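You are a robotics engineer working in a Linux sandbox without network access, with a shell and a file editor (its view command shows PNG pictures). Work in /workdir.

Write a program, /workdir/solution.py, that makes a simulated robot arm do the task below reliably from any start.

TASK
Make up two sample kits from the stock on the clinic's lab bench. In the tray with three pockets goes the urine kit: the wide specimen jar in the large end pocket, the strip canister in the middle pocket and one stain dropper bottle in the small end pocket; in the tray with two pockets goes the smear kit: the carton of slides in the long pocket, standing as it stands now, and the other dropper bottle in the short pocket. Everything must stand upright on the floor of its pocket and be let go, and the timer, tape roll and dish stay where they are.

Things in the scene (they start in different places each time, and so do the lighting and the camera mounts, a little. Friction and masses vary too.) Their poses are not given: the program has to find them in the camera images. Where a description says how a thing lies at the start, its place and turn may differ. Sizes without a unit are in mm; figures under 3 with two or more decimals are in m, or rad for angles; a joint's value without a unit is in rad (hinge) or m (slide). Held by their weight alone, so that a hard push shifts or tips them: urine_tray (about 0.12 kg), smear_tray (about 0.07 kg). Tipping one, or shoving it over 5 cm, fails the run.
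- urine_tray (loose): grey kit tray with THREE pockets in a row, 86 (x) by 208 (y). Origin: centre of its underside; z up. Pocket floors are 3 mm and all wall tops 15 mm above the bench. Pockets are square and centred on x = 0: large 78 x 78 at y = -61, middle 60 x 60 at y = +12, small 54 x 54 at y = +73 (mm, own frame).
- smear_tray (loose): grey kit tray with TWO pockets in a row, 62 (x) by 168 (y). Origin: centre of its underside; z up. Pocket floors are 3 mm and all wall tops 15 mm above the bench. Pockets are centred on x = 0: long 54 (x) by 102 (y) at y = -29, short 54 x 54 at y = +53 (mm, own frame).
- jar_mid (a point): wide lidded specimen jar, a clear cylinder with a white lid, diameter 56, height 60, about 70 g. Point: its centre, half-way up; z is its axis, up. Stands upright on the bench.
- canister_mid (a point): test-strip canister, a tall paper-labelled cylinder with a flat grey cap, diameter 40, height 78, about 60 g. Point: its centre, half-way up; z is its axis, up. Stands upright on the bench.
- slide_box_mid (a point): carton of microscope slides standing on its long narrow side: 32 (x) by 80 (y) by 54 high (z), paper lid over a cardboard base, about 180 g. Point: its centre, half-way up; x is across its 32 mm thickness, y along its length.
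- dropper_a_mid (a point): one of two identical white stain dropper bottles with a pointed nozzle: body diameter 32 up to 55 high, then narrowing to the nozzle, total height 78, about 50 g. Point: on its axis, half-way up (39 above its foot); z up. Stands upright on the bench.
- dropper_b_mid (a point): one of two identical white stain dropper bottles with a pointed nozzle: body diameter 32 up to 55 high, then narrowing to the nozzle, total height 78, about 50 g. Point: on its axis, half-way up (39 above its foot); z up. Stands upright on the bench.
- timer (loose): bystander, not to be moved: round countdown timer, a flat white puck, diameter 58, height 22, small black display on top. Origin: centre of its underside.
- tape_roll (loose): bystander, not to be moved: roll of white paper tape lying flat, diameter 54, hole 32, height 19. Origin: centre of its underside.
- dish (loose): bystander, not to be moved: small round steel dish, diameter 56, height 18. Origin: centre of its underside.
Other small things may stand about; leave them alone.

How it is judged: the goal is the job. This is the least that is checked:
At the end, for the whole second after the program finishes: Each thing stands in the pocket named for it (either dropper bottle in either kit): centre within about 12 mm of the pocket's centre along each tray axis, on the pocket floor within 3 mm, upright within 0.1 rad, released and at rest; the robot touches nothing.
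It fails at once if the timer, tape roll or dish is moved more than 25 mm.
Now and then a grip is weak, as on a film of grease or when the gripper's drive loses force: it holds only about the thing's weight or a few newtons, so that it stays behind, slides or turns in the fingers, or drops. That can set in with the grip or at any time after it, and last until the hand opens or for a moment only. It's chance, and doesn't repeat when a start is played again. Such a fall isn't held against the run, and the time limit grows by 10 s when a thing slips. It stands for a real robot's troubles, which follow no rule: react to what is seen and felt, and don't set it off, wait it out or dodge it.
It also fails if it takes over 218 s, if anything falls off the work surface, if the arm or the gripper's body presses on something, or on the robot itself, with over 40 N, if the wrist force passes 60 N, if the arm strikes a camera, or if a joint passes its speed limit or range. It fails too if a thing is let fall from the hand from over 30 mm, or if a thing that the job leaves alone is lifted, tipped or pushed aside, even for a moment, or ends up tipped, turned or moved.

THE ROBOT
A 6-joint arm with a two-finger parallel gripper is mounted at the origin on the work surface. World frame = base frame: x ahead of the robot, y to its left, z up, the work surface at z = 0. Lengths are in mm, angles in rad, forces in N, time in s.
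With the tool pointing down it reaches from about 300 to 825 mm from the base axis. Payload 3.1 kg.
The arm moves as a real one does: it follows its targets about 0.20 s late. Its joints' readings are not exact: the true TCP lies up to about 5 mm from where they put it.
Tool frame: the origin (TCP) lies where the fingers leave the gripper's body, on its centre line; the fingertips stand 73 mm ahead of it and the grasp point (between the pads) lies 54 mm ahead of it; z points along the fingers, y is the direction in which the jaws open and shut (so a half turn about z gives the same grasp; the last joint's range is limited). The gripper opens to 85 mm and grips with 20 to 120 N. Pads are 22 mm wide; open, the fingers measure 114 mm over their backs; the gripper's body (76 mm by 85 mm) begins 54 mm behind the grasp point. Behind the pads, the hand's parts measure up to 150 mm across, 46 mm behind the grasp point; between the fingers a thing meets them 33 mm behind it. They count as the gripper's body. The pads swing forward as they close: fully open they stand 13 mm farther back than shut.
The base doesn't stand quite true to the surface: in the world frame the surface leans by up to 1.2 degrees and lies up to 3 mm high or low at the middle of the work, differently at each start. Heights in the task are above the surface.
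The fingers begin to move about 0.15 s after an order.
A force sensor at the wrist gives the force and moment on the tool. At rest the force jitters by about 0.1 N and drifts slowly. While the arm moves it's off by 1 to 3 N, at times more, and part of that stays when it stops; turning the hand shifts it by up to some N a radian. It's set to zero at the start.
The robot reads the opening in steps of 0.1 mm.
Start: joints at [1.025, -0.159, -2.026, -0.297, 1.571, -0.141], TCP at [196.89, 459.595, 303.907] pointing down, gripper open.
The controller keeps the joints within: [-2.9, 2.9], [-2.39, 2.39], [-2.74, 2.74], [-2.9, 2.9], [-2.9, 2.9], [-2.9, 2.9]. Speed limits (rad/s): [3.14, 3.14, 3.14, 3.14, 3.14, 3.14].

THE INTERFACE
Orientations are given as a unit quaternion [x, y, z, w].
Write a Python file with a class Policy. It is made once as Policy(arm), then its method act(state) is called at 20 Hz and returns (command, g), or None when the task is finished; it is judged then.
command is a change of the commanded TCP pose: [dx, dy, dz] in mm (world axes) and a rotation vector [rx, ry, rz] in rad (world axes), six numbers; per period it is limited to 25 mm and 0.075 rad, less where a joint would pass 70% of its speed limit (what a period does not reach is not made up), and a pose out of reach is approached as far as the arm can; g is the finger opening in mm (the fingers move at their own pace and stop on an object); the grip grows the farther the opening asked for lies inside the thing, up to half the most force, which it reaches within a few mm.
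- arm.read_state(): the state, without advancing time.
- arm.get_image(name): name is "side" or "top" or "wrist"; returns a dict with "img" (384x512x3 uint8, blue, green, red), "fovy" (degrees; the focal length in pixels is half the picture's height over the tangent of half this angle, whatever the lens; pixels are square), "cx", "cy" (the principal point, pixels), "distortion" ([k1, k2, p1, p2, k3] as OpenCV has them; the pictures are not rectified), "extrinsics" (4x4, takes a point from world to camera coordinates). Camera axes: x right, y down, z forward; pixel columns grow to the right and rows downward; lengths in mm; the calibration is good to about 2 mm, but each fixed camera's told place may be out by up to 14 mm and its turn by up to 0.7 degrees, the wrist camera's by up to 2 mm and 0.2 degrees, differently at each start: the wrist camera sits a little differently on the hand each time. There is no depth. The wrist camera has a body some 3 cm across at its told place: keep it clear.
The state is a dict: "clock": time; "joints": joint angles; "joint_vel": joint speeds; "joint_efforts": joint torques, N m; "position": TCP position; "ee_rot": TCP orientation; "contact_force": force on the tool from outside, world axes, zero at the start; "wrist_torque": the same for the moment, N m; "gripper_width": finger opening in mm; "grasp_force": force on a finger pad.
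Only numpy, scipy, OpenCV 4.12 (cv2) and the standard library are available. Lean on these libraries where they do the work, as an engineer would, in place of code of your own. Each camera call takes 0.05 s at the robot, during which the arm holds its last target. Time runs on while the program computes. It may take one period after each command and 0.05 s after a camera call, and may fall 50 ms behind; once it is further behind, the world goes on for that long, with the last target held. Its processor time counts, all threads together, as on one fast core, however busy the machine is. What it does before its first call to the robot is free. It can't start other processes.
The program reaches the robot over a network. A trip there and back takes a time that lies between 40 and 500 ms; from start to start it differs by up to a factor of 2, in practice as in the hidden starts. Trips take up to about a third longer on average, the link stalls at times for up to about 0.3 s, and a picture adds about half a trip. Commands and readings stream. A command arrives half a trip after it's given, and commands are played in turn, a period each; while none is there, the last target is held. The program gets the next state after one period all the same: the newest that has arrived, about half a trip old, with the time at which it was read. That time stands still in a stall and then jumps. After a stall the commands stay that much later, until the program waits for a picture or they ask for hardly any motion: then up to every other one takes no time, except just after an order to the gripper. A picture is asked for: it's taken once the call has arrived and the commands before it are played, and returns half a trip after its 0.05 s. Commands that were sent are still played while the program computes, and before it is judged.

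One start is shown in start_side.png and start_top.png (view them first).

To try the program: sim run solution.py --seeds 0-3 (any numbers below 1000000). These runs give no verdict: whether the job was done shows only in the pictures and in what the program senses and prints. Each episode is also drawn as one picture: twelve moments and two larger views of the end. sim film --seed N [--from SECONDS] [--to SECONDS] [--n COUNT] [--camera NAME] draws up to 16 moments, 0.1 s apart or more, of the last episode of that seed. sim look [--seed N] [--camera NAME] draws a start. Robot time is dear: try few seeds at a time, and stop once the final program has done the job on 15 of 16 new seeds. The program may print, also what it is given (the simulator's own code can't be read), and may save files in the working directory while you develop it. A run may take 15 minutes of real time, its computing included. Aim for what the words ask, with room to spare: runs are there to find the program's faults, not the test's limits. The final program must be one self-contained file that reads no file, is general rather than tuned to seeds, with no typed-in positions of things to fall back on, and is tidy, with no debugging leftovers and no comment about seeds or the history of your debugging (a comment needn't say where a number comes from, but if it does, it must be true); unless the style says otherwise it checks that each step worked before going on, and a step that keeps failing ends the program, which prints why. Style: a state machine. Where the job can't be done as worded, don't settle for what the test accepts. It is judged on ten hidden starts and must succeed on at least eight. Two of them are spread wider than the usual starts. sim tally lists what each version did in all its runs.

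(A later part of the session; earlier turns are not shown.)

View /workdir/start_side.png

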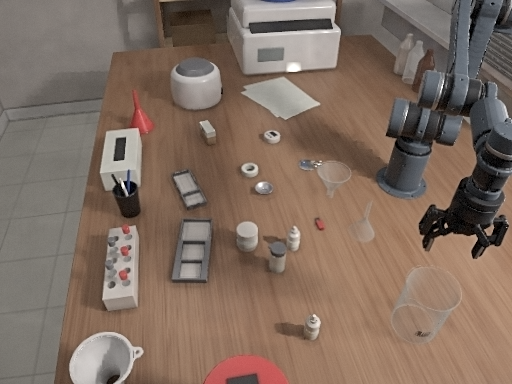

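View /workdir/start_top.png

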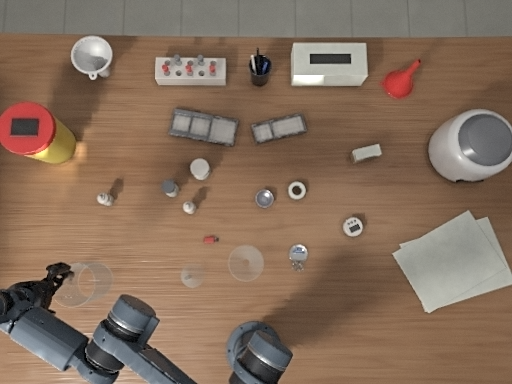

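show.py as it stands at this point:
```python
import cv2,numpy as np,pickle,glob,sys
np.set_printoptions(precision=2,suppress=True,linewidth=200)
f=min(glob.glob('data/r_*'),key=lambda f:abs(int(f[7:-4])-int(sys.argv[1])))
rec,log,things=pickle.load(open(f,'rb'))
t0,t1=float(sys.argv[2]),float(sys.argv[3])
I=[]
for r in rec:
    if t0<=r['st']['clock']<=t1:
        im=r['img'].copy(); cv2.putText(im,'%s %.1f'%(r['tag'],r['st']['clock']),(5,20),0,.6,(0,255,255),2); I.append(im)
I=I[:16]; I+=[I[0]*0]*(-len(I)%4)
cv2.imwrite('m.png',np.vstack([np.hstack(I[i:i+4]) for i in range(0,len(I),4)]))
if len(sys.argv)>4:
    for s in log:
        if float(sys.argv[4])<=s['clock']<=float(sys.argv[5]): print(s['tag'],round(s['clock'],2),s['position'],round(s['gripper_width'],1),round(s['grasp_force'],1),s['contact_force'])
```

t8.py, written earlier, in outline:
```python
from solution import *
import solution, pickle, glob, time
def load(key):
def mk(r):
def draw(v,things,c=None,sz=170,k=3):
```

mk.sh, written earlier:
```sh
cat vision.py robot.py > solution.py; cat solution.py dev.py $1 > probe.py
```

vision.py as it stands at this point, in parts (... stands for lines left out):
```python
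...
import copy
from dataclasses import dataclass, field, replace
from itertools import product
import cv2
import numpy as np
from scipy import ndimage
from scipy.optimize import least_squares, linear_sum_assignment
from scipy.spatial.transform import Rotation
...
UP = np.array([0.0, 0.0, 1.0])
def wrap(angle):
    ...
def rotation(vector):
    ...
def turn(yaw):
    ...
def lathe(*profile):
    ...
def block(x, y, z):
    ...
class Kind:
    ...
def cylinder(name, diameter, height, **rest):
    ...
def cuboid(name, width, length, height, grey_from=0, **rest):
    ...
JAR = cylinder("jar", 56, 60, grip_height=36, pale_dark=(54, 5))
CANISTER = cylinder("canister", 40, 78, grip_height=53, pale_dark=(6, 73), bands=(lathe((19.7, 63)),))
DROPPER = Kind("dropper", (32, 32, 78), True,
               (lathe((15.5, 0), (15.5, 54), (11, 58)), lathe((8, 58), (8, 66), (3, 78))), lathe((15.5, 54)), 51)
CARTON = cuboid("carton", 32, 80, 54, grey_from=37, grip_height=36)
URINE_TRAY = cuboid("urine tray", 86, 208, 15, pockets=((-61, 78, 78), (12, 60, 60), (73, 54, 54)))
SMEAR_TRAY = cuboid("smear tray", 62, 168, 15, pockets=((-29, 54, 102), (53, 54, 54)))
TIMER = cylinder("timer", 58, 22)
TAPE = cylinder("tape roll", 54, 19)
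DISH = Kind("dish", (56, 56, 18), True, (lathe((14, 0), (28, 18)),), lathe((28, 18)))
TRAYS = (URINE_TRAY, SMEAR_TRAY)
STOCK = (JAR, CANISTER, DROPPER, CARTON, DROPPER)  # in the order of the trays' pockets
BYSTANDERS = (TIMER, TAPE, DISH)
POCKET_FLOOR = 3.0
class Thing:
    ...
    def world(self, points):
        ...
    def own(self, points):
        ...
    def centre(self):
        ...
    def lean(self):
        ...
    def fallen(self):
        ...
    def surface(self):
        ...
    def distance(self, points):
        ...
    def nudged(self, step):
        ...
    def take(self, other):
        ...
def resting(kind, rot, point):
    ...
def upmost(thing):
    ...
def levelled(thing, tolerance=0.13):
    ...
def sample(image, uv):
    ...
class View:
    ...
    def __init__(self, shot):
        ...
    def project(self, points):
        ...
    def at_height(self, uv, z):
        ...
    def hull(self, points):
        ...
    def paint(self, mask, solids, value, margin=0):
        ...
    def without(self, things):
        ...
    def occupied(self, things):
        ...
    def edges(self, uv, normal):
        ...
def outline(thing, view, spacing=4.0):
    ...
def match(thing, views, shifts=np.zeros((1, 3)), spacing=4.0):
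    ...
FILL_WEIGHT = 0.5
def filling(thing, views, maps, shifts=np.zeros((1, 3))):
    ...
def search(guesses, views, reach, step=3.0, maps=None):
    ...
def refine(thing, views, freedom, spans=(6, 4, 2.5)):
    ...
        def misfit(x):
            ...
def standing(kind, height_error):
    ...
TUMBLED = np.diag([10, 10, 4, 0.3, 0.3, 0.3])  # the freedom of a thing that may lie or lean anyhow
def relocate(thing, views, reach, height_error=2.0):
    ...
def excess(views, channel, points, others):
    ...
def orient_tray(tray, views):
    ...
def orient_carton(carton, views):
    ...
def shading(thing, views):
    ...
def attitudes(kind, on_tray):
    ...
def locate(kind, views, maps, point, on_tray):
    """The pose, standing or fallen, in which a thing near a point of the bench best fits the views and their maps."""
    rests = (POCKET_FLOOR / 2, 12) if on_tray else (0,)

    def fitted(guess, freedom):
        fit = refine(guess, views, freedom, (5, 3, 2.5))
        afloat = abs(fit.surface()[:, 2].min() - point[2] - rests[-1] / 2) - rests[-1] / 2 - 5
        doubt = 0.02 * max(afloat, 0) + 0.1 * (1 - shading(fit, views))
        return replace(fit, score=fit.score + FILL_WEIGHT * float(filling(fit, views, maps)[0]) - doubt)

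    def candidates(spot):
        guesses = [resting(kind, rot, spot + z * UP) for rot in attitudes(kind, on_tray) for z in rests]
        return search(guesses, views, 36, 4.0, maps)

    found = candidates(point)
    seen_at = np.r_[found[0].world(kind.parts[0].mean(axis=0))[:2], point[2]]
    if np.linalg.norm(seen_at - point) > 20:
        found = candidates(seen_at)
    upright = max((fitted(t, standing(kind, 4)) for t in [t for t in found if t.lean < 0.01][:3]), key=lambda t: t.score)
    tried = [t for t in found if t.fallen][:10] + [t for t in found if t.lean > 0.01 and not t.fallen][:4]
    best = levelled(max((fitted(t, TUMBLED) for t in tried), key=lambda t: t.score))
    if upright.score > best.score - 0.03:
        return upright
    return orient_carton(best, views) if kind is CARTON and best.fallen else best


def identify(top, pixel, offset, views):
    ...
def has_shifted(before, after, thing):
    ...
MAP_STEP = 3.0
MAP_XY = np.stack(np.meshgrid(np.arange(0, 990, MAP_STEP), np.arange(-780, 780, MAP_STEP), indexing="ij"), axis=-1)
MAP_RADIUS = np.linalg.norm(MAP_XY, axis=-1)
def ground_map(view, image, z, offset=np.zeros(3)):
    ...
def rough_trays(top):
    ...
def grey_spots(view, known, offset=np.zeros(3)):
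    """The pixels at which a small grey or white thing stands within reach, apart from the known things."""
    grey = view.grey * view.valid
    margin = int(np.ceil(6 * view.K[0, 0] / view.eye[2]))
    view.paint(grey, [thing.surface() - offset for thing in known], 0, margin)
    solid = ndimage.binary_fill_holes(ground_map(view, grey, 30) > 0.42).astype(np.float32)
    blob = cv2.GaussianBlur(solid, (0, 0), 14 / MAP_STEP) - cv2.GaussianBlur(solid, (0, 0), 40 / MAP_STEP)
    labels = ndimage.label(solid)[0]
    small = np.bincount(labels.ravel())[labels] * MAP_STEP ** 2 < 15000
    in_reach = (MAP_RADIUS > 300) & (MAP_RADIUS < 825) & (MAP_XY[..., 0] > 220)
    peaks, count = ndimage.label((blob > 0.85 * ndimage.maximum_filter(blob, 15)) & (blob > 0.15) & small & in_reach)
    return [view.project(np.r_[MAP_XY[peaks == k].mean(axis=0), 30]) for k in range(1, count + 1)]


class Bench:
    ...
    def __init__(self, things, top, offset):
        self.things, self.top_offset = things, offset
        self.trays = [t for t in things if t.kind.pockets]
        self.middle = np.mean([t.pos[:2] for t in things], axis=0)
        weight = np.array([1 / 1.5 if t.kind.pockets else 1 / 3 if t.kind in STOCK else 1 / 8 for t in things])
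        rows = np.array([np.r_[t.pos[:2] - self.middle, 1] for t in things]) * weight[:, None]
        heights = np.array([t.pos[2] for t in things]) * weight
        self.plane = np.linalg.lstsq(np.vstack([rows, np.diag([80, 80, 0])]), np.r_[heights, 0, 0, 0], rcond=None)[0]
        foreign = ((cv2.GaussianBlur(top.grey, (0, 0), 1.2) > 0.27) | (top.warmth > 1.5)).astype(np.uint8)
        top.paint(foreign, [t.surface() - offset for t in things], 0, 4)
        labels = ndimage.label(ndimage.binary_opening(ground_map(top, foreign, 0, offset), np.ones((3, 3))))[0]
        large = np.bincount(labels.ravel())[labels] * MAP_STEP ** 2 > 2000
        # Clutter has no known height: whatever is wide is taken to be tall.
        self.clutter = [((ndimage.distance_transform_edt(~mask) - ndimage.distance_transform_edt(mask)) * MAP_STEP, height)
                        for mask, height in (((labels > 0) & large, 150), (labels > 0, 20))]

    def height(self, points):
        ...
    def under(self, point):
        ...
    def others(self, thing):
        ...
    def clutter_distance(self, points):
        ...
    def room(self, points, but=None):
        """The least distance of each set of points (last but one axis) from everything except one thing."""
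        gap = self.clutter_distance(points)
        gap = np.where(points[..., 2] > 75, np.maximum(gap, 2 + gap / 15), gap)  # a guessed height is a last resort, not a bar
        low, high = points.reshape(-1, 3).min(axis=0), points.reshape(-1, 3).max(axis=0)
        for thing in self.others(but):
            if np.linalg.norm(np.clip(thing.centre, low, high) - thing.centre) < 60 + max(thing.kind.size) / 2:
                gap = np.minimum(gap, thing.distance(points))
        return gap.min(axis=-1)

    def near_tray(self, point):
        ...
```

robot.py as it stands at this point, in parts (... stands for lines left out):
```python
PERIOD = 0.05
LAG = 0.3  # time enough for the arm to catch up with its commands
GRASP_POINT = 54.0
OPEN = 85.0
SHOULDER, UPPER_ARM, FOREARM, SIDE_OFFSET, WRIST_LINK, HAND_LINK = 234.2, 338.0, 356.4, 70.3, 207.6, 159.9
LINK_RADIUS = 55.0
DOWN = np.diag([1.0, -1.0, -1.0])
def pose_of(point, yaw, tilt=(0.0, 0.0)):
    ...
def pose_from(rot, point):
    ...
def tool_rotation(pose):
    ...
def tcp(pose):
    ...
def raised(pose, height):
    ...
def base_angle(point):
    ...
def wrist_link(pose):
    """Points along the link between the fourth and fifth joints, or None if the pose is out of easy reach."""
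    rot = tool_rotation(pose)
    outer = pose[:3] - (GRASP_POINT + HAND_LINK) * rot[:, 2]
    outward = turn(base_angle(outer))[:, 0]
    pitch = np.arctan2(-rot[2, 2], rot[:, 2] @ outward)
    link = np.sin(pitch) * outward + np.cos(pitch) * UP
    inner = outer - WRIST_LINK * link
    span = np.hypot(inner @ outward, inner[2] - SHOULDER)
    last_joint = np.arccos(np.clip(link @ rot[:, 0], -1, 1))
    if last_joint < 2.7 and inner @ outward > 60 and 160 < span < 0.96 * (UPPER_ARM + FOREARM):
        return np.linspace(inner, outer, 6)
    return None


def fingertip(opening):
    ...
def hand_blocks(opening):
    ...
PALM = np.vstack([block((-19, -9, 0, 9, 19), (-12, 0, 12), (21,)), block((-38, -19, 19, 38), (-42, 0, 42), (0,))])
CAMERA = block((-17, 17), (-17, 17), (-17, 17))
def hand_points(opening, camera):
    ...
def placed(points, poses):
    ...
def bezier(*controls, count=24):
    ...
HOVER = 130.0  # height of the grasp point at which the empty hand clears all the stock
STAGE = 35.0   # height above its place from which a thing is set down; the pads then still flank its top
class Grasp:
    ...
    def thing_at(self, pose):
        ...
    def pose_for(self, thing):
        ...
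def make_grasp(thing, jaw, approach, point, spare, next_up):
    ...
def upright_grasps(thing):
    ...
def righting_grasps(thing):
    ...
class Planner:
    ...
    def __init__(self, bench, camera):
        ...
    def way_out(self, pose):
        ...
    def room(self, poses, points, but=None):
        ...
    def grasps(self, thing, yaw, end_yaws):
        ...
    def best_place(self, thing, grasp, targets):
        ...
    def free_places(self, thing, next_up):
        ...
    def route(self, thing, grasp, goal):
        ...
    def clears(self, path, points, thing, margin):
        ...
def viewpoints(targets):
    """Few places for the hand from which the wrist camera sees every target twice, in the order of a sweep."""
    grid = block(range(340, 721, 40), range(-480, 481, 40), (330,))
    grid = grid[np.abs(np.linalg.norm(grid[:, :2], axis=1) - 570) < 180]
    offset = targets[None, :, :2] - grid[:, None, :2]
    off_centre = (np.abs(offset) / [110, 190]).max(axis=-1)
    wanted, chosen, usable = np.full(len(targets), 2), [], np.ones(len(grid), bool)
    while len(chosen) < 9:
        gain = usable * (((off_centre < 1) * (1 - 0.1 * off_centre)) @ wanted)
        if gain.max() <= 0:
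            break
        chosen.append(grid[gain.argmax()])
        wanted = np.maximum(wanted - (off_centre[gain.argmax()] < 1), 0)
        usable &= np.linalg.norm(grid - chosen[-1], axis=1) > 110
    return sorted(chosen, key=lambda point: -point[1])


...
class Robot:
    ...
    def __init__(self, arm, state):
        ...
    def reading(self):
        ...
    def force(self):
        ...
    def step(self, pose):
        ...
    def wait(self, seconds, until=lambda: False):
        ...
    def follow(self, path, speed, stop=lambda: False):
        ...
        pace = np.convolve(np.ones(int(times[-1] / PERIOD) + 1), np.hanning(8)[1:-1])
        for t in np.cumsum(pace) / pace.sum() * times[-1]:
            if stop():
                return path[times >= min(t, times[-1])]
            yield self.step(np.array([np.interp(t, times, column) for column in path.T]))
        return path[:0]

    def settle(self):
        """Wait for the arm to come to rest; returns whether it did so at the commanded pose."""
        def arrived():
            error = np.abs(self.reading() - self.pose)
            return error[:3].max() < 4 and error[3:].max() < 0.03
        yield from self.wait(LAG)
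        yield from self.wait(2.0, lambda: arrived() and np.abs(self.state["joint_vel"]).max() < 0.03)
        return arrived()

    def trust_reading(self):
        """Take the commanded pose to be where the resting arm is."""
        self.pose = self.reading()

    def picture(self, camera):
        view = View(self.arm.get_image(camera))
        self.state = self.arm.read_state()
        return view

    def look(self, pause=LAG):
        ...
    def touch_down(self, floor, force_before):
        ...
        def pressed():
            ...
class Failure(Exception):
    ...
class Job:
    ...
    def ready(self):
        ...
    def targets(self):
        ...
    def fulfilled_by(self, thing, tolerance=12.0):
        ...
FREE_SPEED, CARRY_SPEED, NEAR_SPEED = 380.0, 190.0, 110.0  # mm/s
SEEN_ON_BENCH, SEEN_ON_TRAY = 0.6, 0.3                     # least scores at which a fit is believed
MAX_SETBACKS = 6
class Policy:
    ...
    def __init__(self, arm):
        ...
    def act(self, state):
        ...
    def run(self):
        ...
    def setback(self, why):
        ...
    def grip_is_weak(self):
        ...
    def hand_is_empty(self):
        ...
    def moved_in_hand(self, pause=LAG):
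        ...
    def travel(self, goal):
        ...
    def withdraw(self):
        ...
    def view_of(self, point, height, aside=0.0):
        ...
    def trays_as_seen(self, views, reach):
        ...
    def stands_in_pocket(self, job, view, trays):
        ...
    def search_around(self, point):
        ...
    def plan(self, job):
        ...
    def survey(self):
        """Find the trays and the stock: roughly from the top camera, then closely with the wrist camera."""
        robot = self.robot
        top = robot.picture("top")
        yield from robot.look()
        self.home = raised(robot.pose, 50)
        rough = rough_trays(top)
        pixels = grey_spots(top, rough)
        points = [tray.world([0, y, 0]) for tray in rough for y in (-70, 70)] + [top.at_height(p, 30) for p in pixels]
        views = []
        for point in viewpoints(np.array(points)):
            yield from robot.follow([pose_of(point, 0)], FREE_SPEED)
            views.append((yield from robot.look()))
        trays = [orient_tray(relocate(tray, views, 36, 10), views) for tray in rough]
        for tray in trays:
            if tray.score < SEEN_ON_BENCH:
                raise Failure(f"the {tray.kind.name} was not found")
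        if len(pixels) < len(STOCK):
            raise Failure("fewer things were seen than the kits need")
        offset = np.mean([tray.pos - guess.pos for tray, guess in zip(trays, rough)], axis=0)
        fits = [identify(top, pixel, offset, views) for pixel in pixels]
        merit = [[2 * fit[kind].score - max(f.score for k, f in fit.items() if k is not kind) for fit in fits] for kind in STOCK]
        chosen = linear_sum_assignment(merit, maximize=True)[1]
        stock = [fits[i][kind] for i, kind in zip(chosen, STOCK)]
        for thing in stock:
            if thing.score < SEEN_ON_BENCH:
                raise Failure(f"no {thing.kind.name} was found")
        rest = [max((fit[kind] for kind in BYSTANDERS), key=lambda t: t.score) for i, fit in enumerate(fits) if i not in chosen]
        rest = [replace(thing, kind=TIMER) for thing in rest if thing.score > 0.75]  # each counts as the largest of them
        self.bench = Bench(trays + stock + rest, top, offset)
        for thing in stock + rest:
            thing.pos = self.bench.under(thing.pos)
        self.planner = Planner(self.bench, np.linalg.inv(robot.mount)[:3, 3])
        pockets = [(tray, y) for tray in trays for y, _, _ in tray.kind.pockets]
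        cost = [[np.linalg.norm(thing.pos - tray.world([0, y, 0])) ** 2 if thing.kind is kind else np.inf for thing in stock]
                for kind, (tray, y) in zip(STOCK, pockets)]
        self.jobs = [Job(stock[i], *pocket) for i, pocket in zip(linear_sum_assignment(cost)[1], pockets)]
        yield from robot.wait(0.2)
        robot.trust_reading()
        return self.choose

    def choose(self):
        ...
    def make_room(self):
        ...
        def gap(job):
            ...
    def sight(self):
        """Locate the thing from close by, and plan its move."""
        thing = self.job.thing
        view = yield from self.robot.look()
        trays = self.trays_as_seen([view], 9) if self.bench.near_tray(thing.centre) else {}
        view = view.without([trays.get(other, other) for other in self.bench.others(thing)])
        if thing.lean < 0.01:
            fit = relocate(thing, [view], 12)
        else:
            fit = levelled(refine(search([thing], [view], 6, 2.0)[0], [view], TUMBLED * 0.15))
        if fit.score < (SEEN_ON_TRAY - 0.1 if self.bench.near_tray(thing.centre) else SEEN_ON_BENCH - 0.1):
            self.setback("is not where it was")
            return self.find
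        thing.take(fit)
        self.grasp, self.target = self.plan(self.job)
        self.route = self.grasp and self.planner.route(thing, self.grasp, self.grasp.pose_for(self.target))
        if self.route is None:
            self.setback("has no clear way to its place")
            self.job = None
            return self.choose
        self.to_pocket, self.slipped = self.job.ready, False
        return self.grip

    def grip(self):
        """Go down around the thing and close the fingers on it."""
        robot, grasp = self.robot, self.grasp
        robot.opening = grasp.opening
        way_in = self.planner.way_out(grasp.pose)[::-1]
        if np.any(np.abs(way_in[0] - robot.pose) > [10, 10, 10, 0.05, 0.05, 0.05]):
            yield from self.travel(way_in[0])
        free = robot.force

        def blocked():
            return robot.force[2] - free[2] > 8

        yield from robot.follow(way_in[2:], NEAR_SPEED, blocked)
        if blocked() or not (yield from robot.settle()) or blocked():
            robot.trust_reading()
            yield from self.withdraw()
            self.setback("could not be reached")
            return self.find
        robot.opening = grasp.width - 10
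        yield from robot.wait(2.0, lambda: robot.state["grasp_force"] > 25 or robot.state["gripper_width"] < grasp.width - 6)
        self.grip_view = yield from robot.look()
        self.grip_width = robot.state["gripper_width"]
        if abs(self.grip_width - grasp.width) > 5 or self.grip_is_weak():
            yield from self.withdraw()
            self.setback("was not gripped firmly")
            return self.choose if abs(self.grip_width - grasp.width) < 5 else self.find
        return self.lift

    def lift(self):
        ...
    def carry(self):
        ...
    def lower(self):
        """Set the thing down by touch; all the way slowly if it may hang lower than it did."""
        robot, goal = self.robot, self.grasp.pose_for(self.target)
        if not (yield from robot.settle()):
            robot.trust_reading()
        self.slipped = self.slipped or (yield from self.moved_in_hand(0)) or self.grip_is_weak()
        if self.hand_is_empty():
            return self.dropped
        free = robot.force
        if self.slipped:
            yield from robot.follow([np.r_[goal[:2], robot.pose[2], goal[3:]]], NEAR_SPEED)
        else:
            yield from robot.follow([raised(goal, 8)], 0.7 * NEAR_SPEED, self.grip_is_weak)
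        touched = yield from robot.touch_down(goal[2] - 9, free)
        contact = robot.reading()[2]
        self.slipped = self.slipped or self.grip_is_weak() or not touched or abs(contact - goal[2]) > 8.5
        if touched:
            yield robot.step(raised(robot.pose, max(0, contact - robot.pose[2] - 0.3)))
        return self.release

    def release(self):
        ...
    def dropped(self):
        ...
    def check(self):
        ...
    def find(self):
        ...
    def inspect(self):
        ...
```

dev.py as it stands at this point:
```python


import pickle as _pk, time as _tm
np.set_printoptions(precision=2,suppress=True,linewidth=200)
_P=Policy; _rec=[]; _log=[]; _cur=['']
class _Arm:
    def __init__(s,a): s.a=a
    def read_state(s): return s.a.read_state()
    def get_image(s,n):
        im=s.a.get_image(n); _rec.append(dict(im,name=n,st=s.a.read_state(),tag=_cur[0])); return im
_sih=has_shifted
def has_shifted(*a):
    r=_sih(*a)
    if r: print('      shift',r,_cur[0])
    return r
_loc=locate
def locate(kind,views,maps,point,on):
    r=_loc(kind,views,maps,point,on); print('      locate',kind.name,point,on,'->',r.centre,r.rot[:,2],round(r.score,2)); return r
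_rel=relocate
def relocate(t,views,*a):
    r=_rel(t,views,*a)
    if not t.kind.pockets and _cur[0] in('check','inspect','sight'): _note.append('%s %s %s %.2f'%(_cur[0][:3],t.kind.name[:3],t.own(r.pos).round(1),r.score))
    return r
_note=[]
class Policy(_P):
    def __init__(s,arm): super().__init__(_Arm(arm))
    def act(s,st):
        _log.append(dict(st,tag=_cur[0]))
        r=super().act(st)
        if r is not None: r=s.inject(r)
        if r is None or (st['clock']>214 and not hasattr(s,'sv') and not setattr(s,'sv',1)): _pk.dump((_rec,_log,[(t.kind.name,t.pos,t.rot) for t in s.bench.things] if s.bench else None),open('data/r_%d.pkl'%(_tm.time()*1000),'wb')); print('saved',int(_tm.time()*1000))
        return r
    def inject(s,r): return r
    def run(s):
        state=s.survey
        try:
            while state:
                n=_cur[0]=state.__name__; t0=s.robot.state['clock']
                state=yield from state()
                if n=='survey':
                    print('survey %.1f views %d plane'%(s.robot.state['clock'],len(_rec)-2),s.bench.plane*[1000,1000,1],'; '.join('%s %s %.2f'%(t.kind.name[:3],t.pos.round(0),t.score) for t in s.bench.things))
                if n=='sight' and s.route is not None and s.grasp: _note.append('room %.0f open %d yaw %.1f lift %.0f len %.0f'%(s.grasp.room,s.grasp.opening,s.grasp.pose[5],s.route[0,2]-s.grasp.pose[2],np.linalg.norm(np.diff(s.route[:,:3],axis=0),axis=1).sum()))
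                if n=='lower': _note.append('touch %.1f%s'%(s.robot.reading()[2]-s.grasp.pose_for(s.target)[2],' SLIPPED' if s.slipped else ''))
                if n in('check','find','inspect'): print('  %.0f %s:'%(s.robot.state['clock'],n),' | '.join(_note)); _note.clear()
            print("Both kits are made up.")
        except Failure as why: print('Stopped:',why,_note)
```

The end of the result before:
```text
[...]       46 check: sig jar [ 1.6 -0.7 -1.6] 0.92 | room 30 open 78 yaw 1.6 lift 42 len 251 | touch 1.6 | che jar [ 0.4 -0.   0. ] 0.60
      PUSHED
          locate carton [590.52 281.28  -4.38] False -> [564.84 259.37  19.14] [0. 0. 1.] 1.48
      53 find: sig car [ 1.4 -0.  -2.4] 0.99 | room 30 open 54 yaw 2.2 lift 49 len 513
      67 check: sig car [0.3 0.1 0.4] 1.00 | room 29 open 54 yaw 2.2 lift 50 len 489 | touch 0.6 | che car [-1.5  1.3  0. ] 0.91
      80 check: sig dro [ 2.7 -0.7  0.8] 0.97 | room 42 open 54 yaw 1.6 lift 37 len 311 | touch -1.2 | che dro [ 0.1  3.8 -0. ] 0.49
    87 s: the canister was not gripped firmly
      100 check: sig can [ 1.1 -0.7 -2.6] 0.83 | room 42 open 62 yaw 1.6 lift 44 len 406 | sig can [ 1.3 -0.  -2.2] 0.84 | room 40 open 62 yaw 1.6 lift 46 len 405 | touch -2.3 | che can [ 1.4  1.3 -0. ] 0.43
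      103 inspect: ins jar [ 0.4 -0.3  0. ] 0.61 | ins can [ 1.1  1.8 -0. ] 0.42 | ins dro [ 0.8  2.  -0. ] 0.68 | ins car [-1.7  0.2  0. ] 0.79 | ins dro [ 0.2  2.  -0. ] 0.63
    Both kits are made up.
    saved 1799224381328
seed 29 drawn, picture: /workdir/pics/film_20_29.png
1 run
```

```bash
cd /workdir; python3 show.py 1799224250543 150 185 152 164.5 | awk 'NR%4==0'
```

View /workdir/m.png

```text
make_room 157.34 [559.93 194.14 257.05] 85.0 0.0 [-1.5  -0.33 -0.43]
choose 157.78 [559.93 194.14 257.06] 85.0 0.0 [-1.6  -0.29 -0.44]
choose 157.96 [559.93 194.15 257.06] 78.8 0.0 [-1.57 -0.45 -0.56]
choose 158.18 [556.02 180.7  247.86] 78.0 0.0 [-2.13  0.6   0.72]
choose 158.38 [548.67 153.06 234.87] 78.0 0.0 [-2.02  0.31  0.08]
choose 158.57 [541.32 126.55 222.41] 78.0 0.0 [-1.96  0.79 -0.98]
choose 158.78 [533.07  96.98 208.46] 78.0 0.0 [-1.28  0.05 -0.24]
sight 158.97 [525.39  69.48 195.44] 78.0 0.0 [-2.02  0.39  0.26]
sight 159.18 [518.75  43.2  184.07] 78.0 0.0 [-1.61  0.63 -1.69]
grip 159.96 [514.79  36.57 181.71] 78.0 0.0 [-1.59  1.03 -0.44]
grip 160.18 [514.8   36.6  181.76] 78.0 0.0 [-1.68  1.18 -0.39]
grip 160.37 [515.21  36.37 176.3 ] 78.0 0.0 [-1.98  1.43  0.19]
grip 160.57 [514.86  35.07 155.21] 78.0 0.0 [-1.85  1.43 -0.05]
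grip 160.76 [514.91  34.86 135.6 ] 78.0 0.0 [-1.16  1.37 -0.35]
grip 160.97 [514.96  34.83 113.07] 78.0 0.0 [-1.33  1.04 -0.89]
grip 161.18 [514.61  34.79  95.45] 78.0 0.0 [-1.39  1.12 -0.55]
grip 161.38 [514.67  34.71  90.78] 78.0 0.0 [-1.78  1.1  -0.33]
grip 161.47 [514.64  34.69  90.18] 78.0 0.0 [-1.68  1.09 -0.3 ]
grip 161.77 [514.56  34.67  89.65] 78.0 0.0 [-1.72  1.   -0.15]
grip 161.97 [514.51  34.65  89.54] 78.0 0.0 [-1.7   1.   -0.29]
grip 162.18 [514.51  34.65  89.53] 78.0 0.0 [-1.71  1.   -0.37]
grip 162.37 [514.52  34.72  89.53] 78.0 0.0 [-1.64  0.89 -0.38]
grip 162.57 [514.51  34.73  89.53] 78.0 0.0 [-1.66  1.   -0.25]
grip 162.78 [514.5   34.73  89.52] 78.0 0.0 [-1.66  1.03 -0.3 ]
grip 162.97 [514.5   34.74  89.51] 78.0 0.0 [-1.77  0.99 -0.24]
grip 163.17 [514.51  34.73  89.52] 78.0 0.0 [-1.79  1.05 -0.28]
grip 163.37 [514.5   34.74  89.52] 78.0 0.0 [-1.72  1.13 -0.35]
grip 163.57 [514.51  34.73  89.52] 78.0 0.0 [-1.66  1.1  -0.28]
grip 163.78 [513.1   34.52  96.73] 78.0 0.0 [-1.75  1.28 -0.78]
grip 163.97 [511.22  34.06 121.48] 78.0 0.0 [-1.94  1.47 -1.46]
find 164.17 [511.65  33.71 151.16] 78.0 0.0 [-1.9   0.72 -0.33]
find 164.38 [511.94  33.61 174.69] 78.0 0.0 [-1.43  0.96 -0.19]
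```

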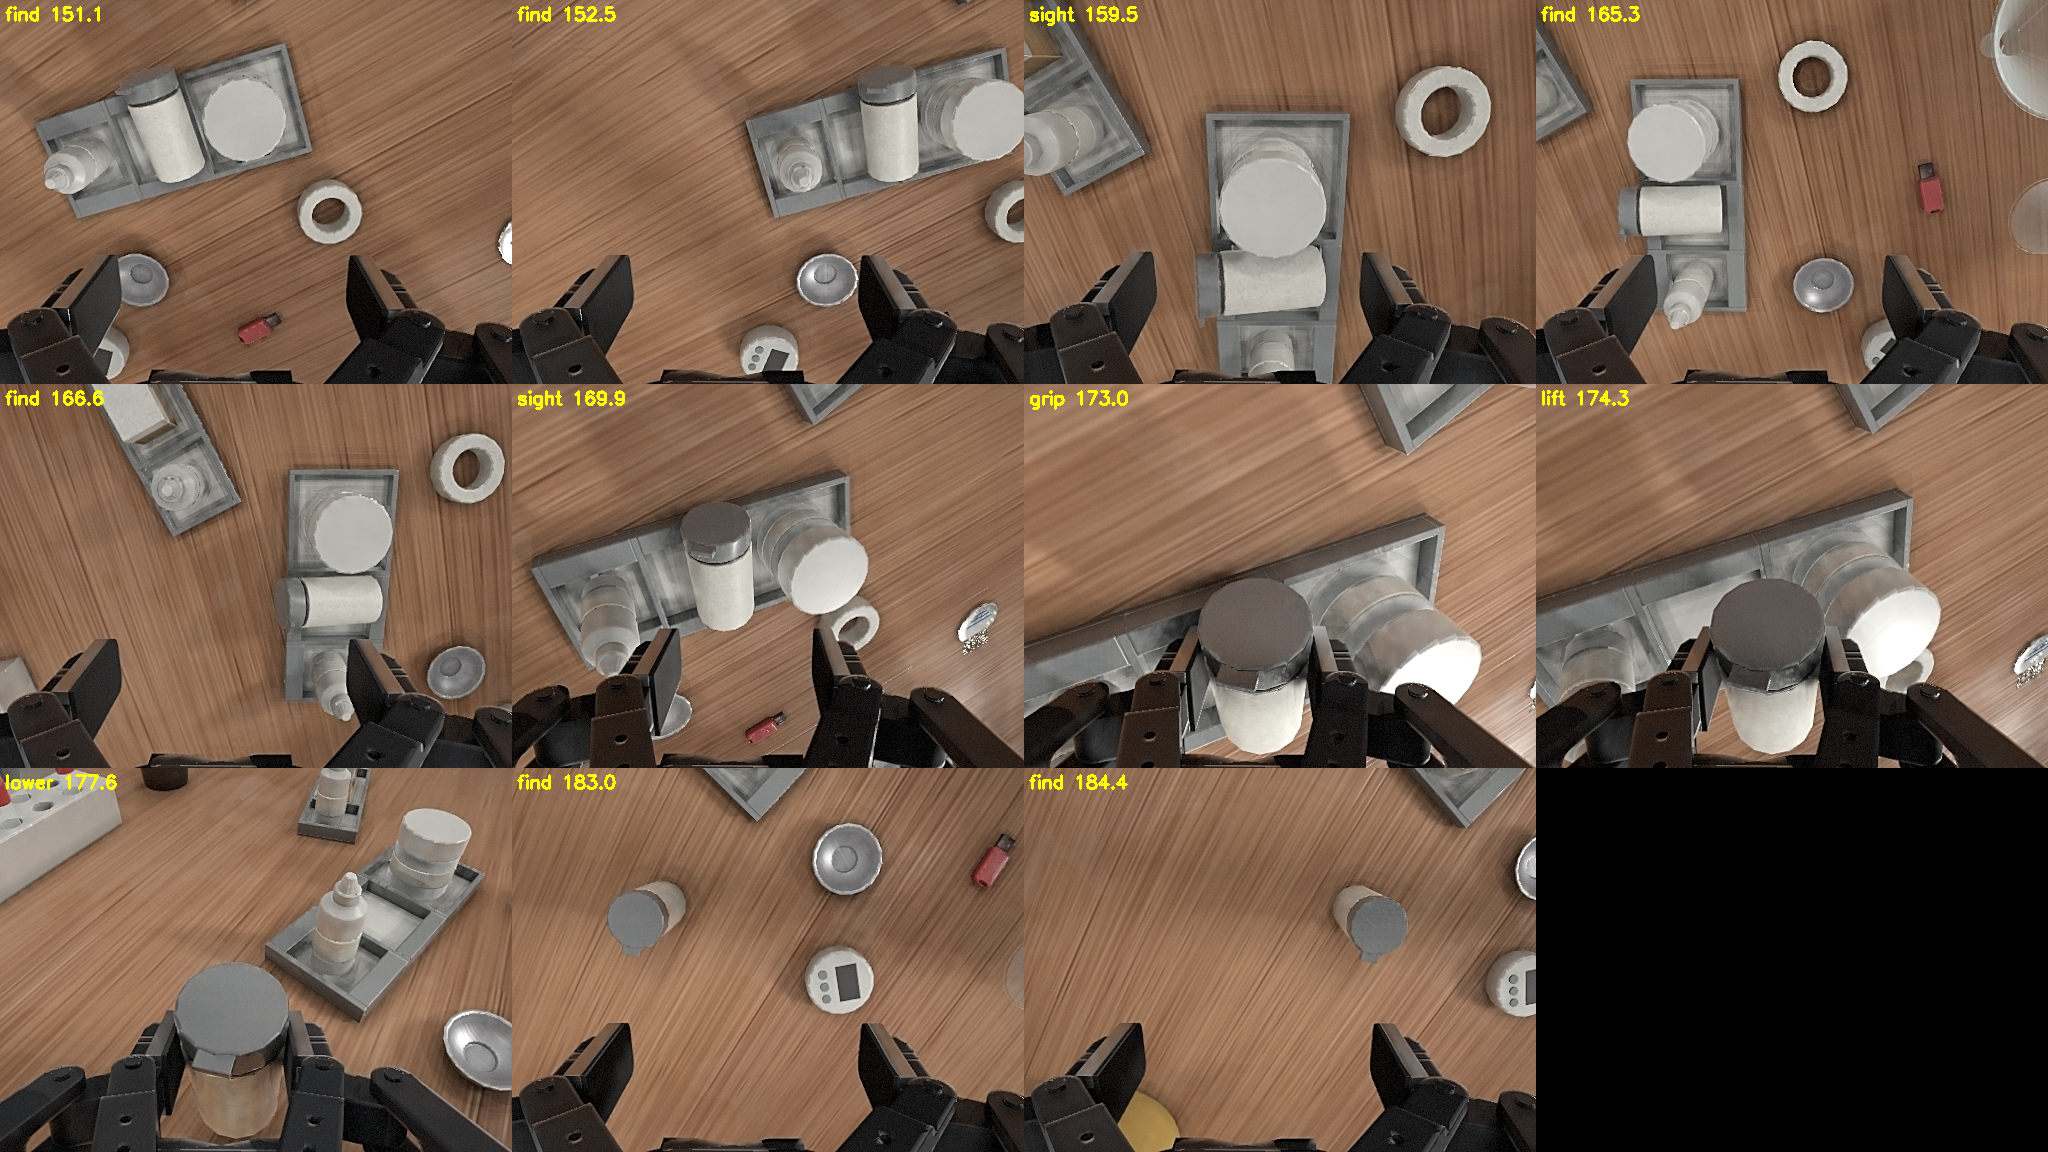

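```bash
cd /workdir; python3 - <<'E'
def sub(s,a,b):
    assert s.count(a)==1,(s.count(a),a); return s.replace(a,b)
s=open('vision.py').read()
s=sub(s,'''        return upright
    return orient_carton''','''        return upright
    if best.fallen and not on_tray:
        best = refine(resting(kind, best.rot, np.r_[best.centre[:2], point[2]]), views, TUMBLED[[0, 1, 5]])
        best.score += FILL_WEIGHT * float(filling(best, views, maps)[0])
    return orient_carton''')
s=sub(s,'''        best = refine(resting(kind, best.rot, np.r_[best.centre[:2], point[2]]), views, TUMBLED[[0, 1, 5]])
        best.score += FILL_WEIGHT * float(filling(best, views, maps)[0])
''','''        best = fitted(resting(kind, best.rot, np.r_[best.centre[:2], point[2]]), TUMBLED[[0, 1, 5]])
''')
open('vision.py','w').write(s)
s=open('robot.py').read()
s=sub(s,"160 < span","146 < span")
a=s.index("    def settle(self"); b=s.index("    def picture(self")
s=s[:a]+'''    def is_still(self):
        return np.abs(self.state["joint_vel"]).max() < 0.03

    def settle(self):
        """Wait for the arm to come to rest; returns whether it did so at the commanded pose."""
        def arrived():
            error = np.abs(self.reading() - self.pose)
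            return error[:3].max() < 4 and error[3:].max() < 0.03
        yield from self.wait(LAG)
        yield from self.wait(2.0, lambda: arrived() and self.is_still())
        return arrived()

    def trust_reading(self):
        """Take the commanded pose to be where the arm rests, since the controller drops motion that is too fast."""
        yield from self.wait(0.15)
        if (yield from self.wait(2.0, self.is_still)):
            self.pose = self.reading()

'''+s[b:]
s=sub(s,'''        yield from robot.wait(0.2)
        robot.trust_reading()
''','''        yield from robot.trust_reading()
''')
s=sub(s,'''        self.to_pocket, self.slipped = self.job.ready, False
''','''        self.to_pocket, self.slipped = self.job.ready, False
        yield from self.robot.trust_reading()
''')
s=sub(s,'''            robot.trust_reading()
            yield from self.withdraw()
''','''            yield from robot.wait(LAG)
            yield from robot.trust_reading()
            yield from self.withdraw()
''')
s=sub(s,'''        if not (yield from robot.settle()):
            robot.trust_reading()
''','''        if not (yield from robot.settle()):
            yield from robot.trust_reading()
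            yield from robot.follow([raised(goal, STAGE)], NEAR_SPEED)
''')
open('robot.py','w').write(s)
s=open('dev.py').read()
s=sub(s,"class _Arm:","""_tr=Robot.trust_reading
def _tr2(s):
    p=s.pose; yield from _tr(s)
    if _cur[0]!='survey': _note.append('sync %s'%(s.pose-p)[:3].round(1))
Robot.trust_reading=_tr2
class _Arm:""")
open('dev.py','w').write(s)
E
sh mk.sh; for s in $(seq 500 559); do sim look --seed $s --camera top >/dev/null; done; cat > t15.py <<'E'
from t8 import *
rec,log,T=load(1799224381328); out=[]
for i in list(range(1,7))+list(range(9,93)):
    im=cv2.imread(f'pics/look_{i}.png'); top=View(dict(rec[0],img=im)); tr=rough_trays(top); S=grey_spots(top,tr)
    grey=top.grey*top.valid; top.paint(grey,[t.surface() for t in tr],0,2)
    solid=ndimage.binary_fill_holes(ground_map(top,grey,30)>0.42).astype(np.float32)
    blob=cv2.GaussianBlur(solid,(0,0),14/3)-cv2.GaussianBlur(solid,(0,0),40/3)
    P=np.array([top.at_height(p,30) for p in S]); w=(P[:,0]>300)
    val=[blob[int(p[0]/3),int((p[1]+780)/3)] for p in P[w]]
    foreign=((cv2.GaussianBlur(top.grey,(0,0),1.2)>0.27)|(top.warmth>1.5))
    area=int(foreign[105:235,110:400].sum())
    print(i,len(S),w.sum(),'minblob %.2f'%min(val),'trays',[round(t.score,2) for t in tr],[int(t.pos[0]) for t in tr],'rmin',int(np.linalg.norm(P[w,:2],axis=1).min()),area, '<<<' if w.sum()!=8 else '')
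    v=im.copy(); v[foreign,2]=255; v[foreign,1]//=2
    for p in S: cv2.circle(v,tuple(np.rint(p).astype(int)),3,(0,255,0),-1)
    out.append((area+1e4*(w.sum()!=8),v[50:320,40:470]))
out=[o for _,o in sorted(out,key=lambda o:-o[0])][:12]
cv2.imwrite('m.png',np.vstack([np.hstack(out[i:i+4]) for i in (0,4,8)]))
E
OMP_NUM_THREADS=1 python3 t15.py > o.txt; grep '<<<' o.txt; sort -k5 -n o.txt | head -8; wc -l o.txt
```

View /workdir/m.png

```text
3 12 9 minblob 0.43 trays [0.95, 0.96] [716, 547] rmin 304 5381 <<<
9 11 9 minblob 0.45 trays [0.96, 0.95] [704, 609] rmin 308 5319 <<<
14 12 9 minblob 0.43 trays [0.95, 0.92] [575, 656] rmin 302 5662 <<<
17 11 9 minblob 0.45 trays [0.97, 0.94] [706, 668] rmin 306 5401 <<<
22 11 9 minblob 0.45 trays [0.95, 0.95] [703, 523] rmin 306 5490 <<<
24 12 9 minblob 0.47 trays [0.94, 0.94] [708, 512] rmin 305 5514 <<<
31 11 9 minblob 0.40 trays [0.99, 0.98] [534, 710] rmin 305 5715 <<<
32 11 9 minblob 0.43 trays [1.0, 0.94] [611, 720] rmin 304 5596 <<<
34 12 9 minblob 0.43 trays [0.94, 0.97] [579, 685] rmin 308 5431 <<<
36 12 9 minblob 0.43 trays [0.99, 0.97] [558, 548] rmin 304 5752 <<<
38 12 9 minblob 0.41 trays [0.97, 0.97] [597, 567] rmin 301 5510 <<<
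40 13 9 minblob 0.45 trays [0.94, 0.92] [675, 622] rmin 302 5410 <<<
47 10 7 minblob 0.47 trays [0.99, 0.98] [501, 614] rmin 415 5008 <<<
51 11 9 minblob 0.42 trays [0.98, 0.98] [685, 598] rmin 302 5609 <<<
53 12 9 minblob 0.43 trays [0.97, 0.95] [629, 609] rmin 307 5548 <<<
57 11 9 minblob 0.44 trays [0.98, 0.99] [655, 635] rmin 306 5482 <<<
61 10 9 minblob 0.36 trays [0.95, 0.91] [642, 560] rmin 303 5166 <<<
62 11 9 minblob 0.44 trays [0.91, 0.9] [662, 629] rmin 305 5360 <<<
69 11 9 minblob 0.42 trays [0.97, 0.99] [721, 589] rmin 301 5200 <<<
76 8 7 minblob 0.49 trays [0.95, 0.98] [670, 550] rmin 403 4901 <<<
77 11 9 minblob 0.44 trays [0.91, 0.93] [691, 725] rmin 304 5486 <<<
82 10 9 minblob 0.42 trays [0.94, 0.92] [664, 590] rmin 462 5706 <<<
87 11 9 minblob 0.44 trays [0.98, 0.92] [621, 694] rmin 303 5452 <<<
61 10 9 minblob 0.36 trays [0.95, 0.91] [642, 560] rmin 303 5166 <<<
16 10 8 minblob 0.38 trays [0.98, 0.96] [668, 601] rmin 475 5594 
23 11 8 minblob 0.40 trays [0.95, 0.97] [660, 652] rmin 428 5620 
31 11 9 minblob 0.40 trays [0.99, 0.98] [534, 710] rmin 305 5715 <<<
35 10 8 minblob 0.40 trays [0.92, 0.97] [641, 607] rmin 398 5248 
38 12 9 minblob 0.41 trays [0.97, 0.97] [597, 567] rmin 301 5510 <<<
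45 12 8 minblob 0.41 trays [0.98, 0.93] [500, 669] rmin 412 5736 
92 9 8 minblob 0.41 trays [0.95, 0.92] [537, 614] rmin 425 5135 
90 o.txt
```

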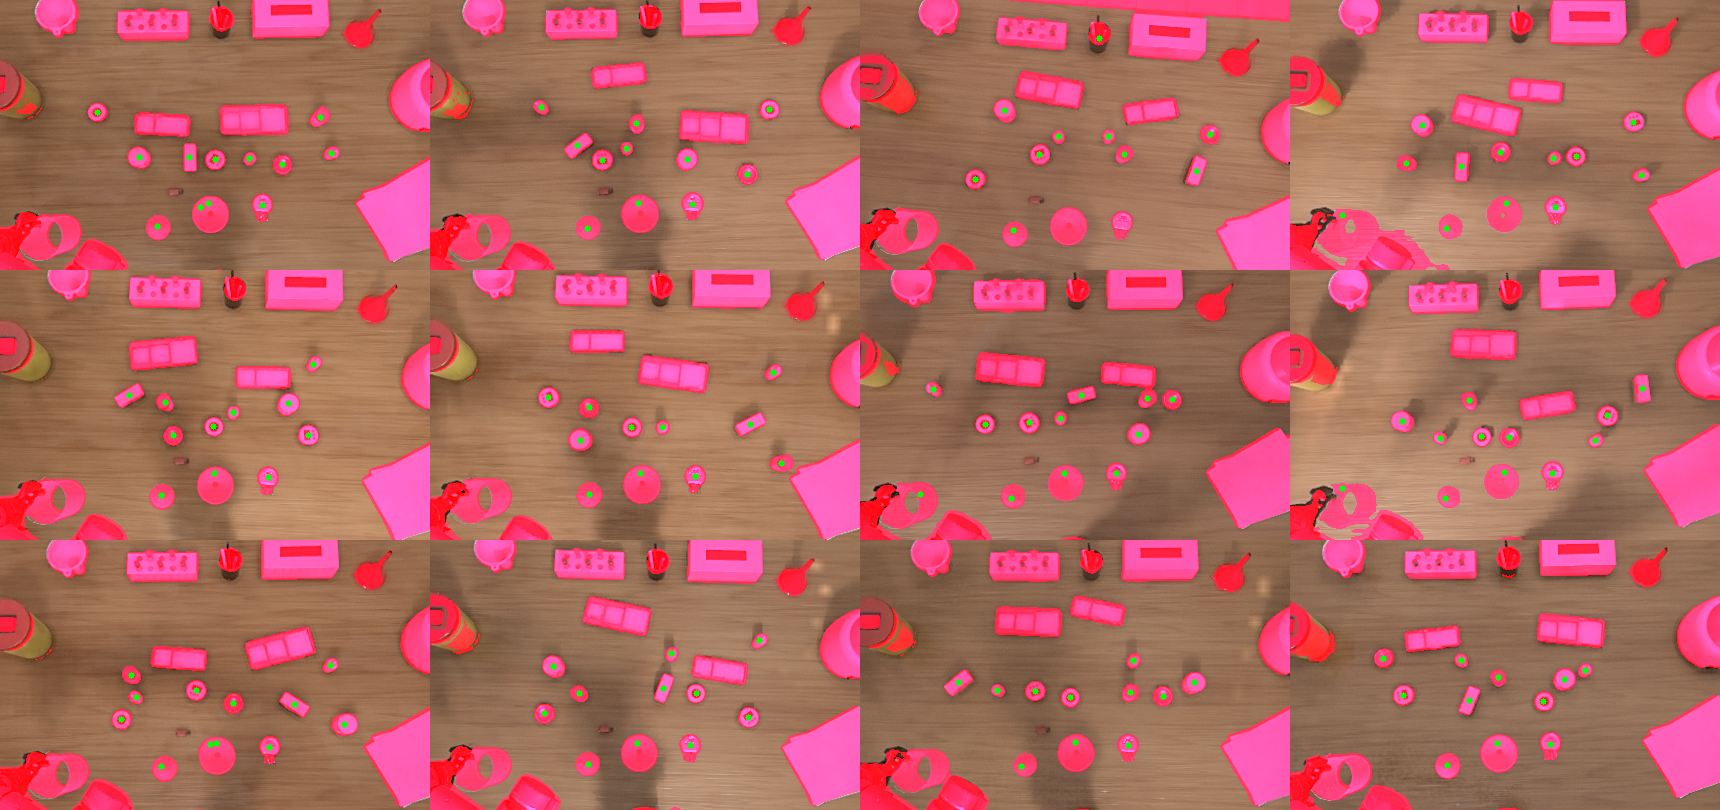

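```bash
cd /workdir; python3 - <<'E'
def sub(s,a,b):
    assert s.count(a)==1,(s.count(a),a); return s.replace(a,b)
s=open('vision.py').read()
a=s.index("    solid = ndimage.binary_fill_holes"); b=s.index("    return [view.project(np.r_[MAP_XY[peaks")
s=s[:a]+'''    solid = ndimage.binary_fill_holes(ground_map(view, grey, 30) > 0.42)
    wide = ndimage.distance_transform_edt(solid) * MAP_STEP > 44
    if wide.any():
        solid &= ndimage.distance_transform_edt(~wide) * MAP_STEP > 50
    solid = solid.astype(np.float32)
    blob = cv2.GaussianBlur(solid, (0, 0), 14 / MAP_STEP) - cv2.GaussianBlur(solid, (0, 0), 40 / MAP_STEP)
    in_reach = (MAP_RADIUS > 325) & (MAP_RADIUS < 810) & (MAP_XY[..., 0] > 220)
    peaks, count = ndimage.label((blob > 0.85 * ndimage.maximum_filter(blob, 15)) & (blob > 0.22) & in_reach)
'''+s[b:]
s=sub(s,"top.warmth > 1.5","top.warmth > 1.38")
s=sub(s,"points[..., 2] > 75, np.maximum(gap, 2 + gap / 15), gap)  # a guessed height is a last resort, not a bar","points[..., 2] > 12, np.maximum(gap, 2 + gap / 15), gap)  # its outline is rough: a last resort, not a bar")
open('vision.py','w').write(s)
s=open('robot.py').read()
s=sub(s,"while len(chosen) < 9","while len(chosen) < 12")
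s=sub(s,"if thing.score > 0.75]","if thing.score > 0.92]")
open('robot.py','w').write(s)
E
sh mk.sh; sed -i 's/w=(P\[:,0\]>300)/w=(P[:,0]>100)/; s/top.warmth>1.5/top.warmth>1.38/; s/1e4\*(w.sum()!=8)/1e4*(w.sum()!=8)+2e4*(i in (47,76))+2e4*(w.sum()<8)/; s/v\[foreign,2\]=255; v\[foreign,1\]\/\/=2/v[foreign,0]=255/' t15.py; OMP_NUM_THREADS=1 python3 t15.py > o.txt; awk '{print $2}' o.txt | sort | uniq -c; grep -E '^(47|76) ' o.txt
```

View /workdir/m.png

```text
     20 10
     13 11
      3 12
      1 13
     22 8
     31 9
47 11 11 minblob 0.20 trays [0.99, 0.98] [501, 614] rmin 325 5008 <<<
76 9 9 minblob 0.36 trays [0.95, 0.98] [670, 550] rmin 403 4905 <<<
```

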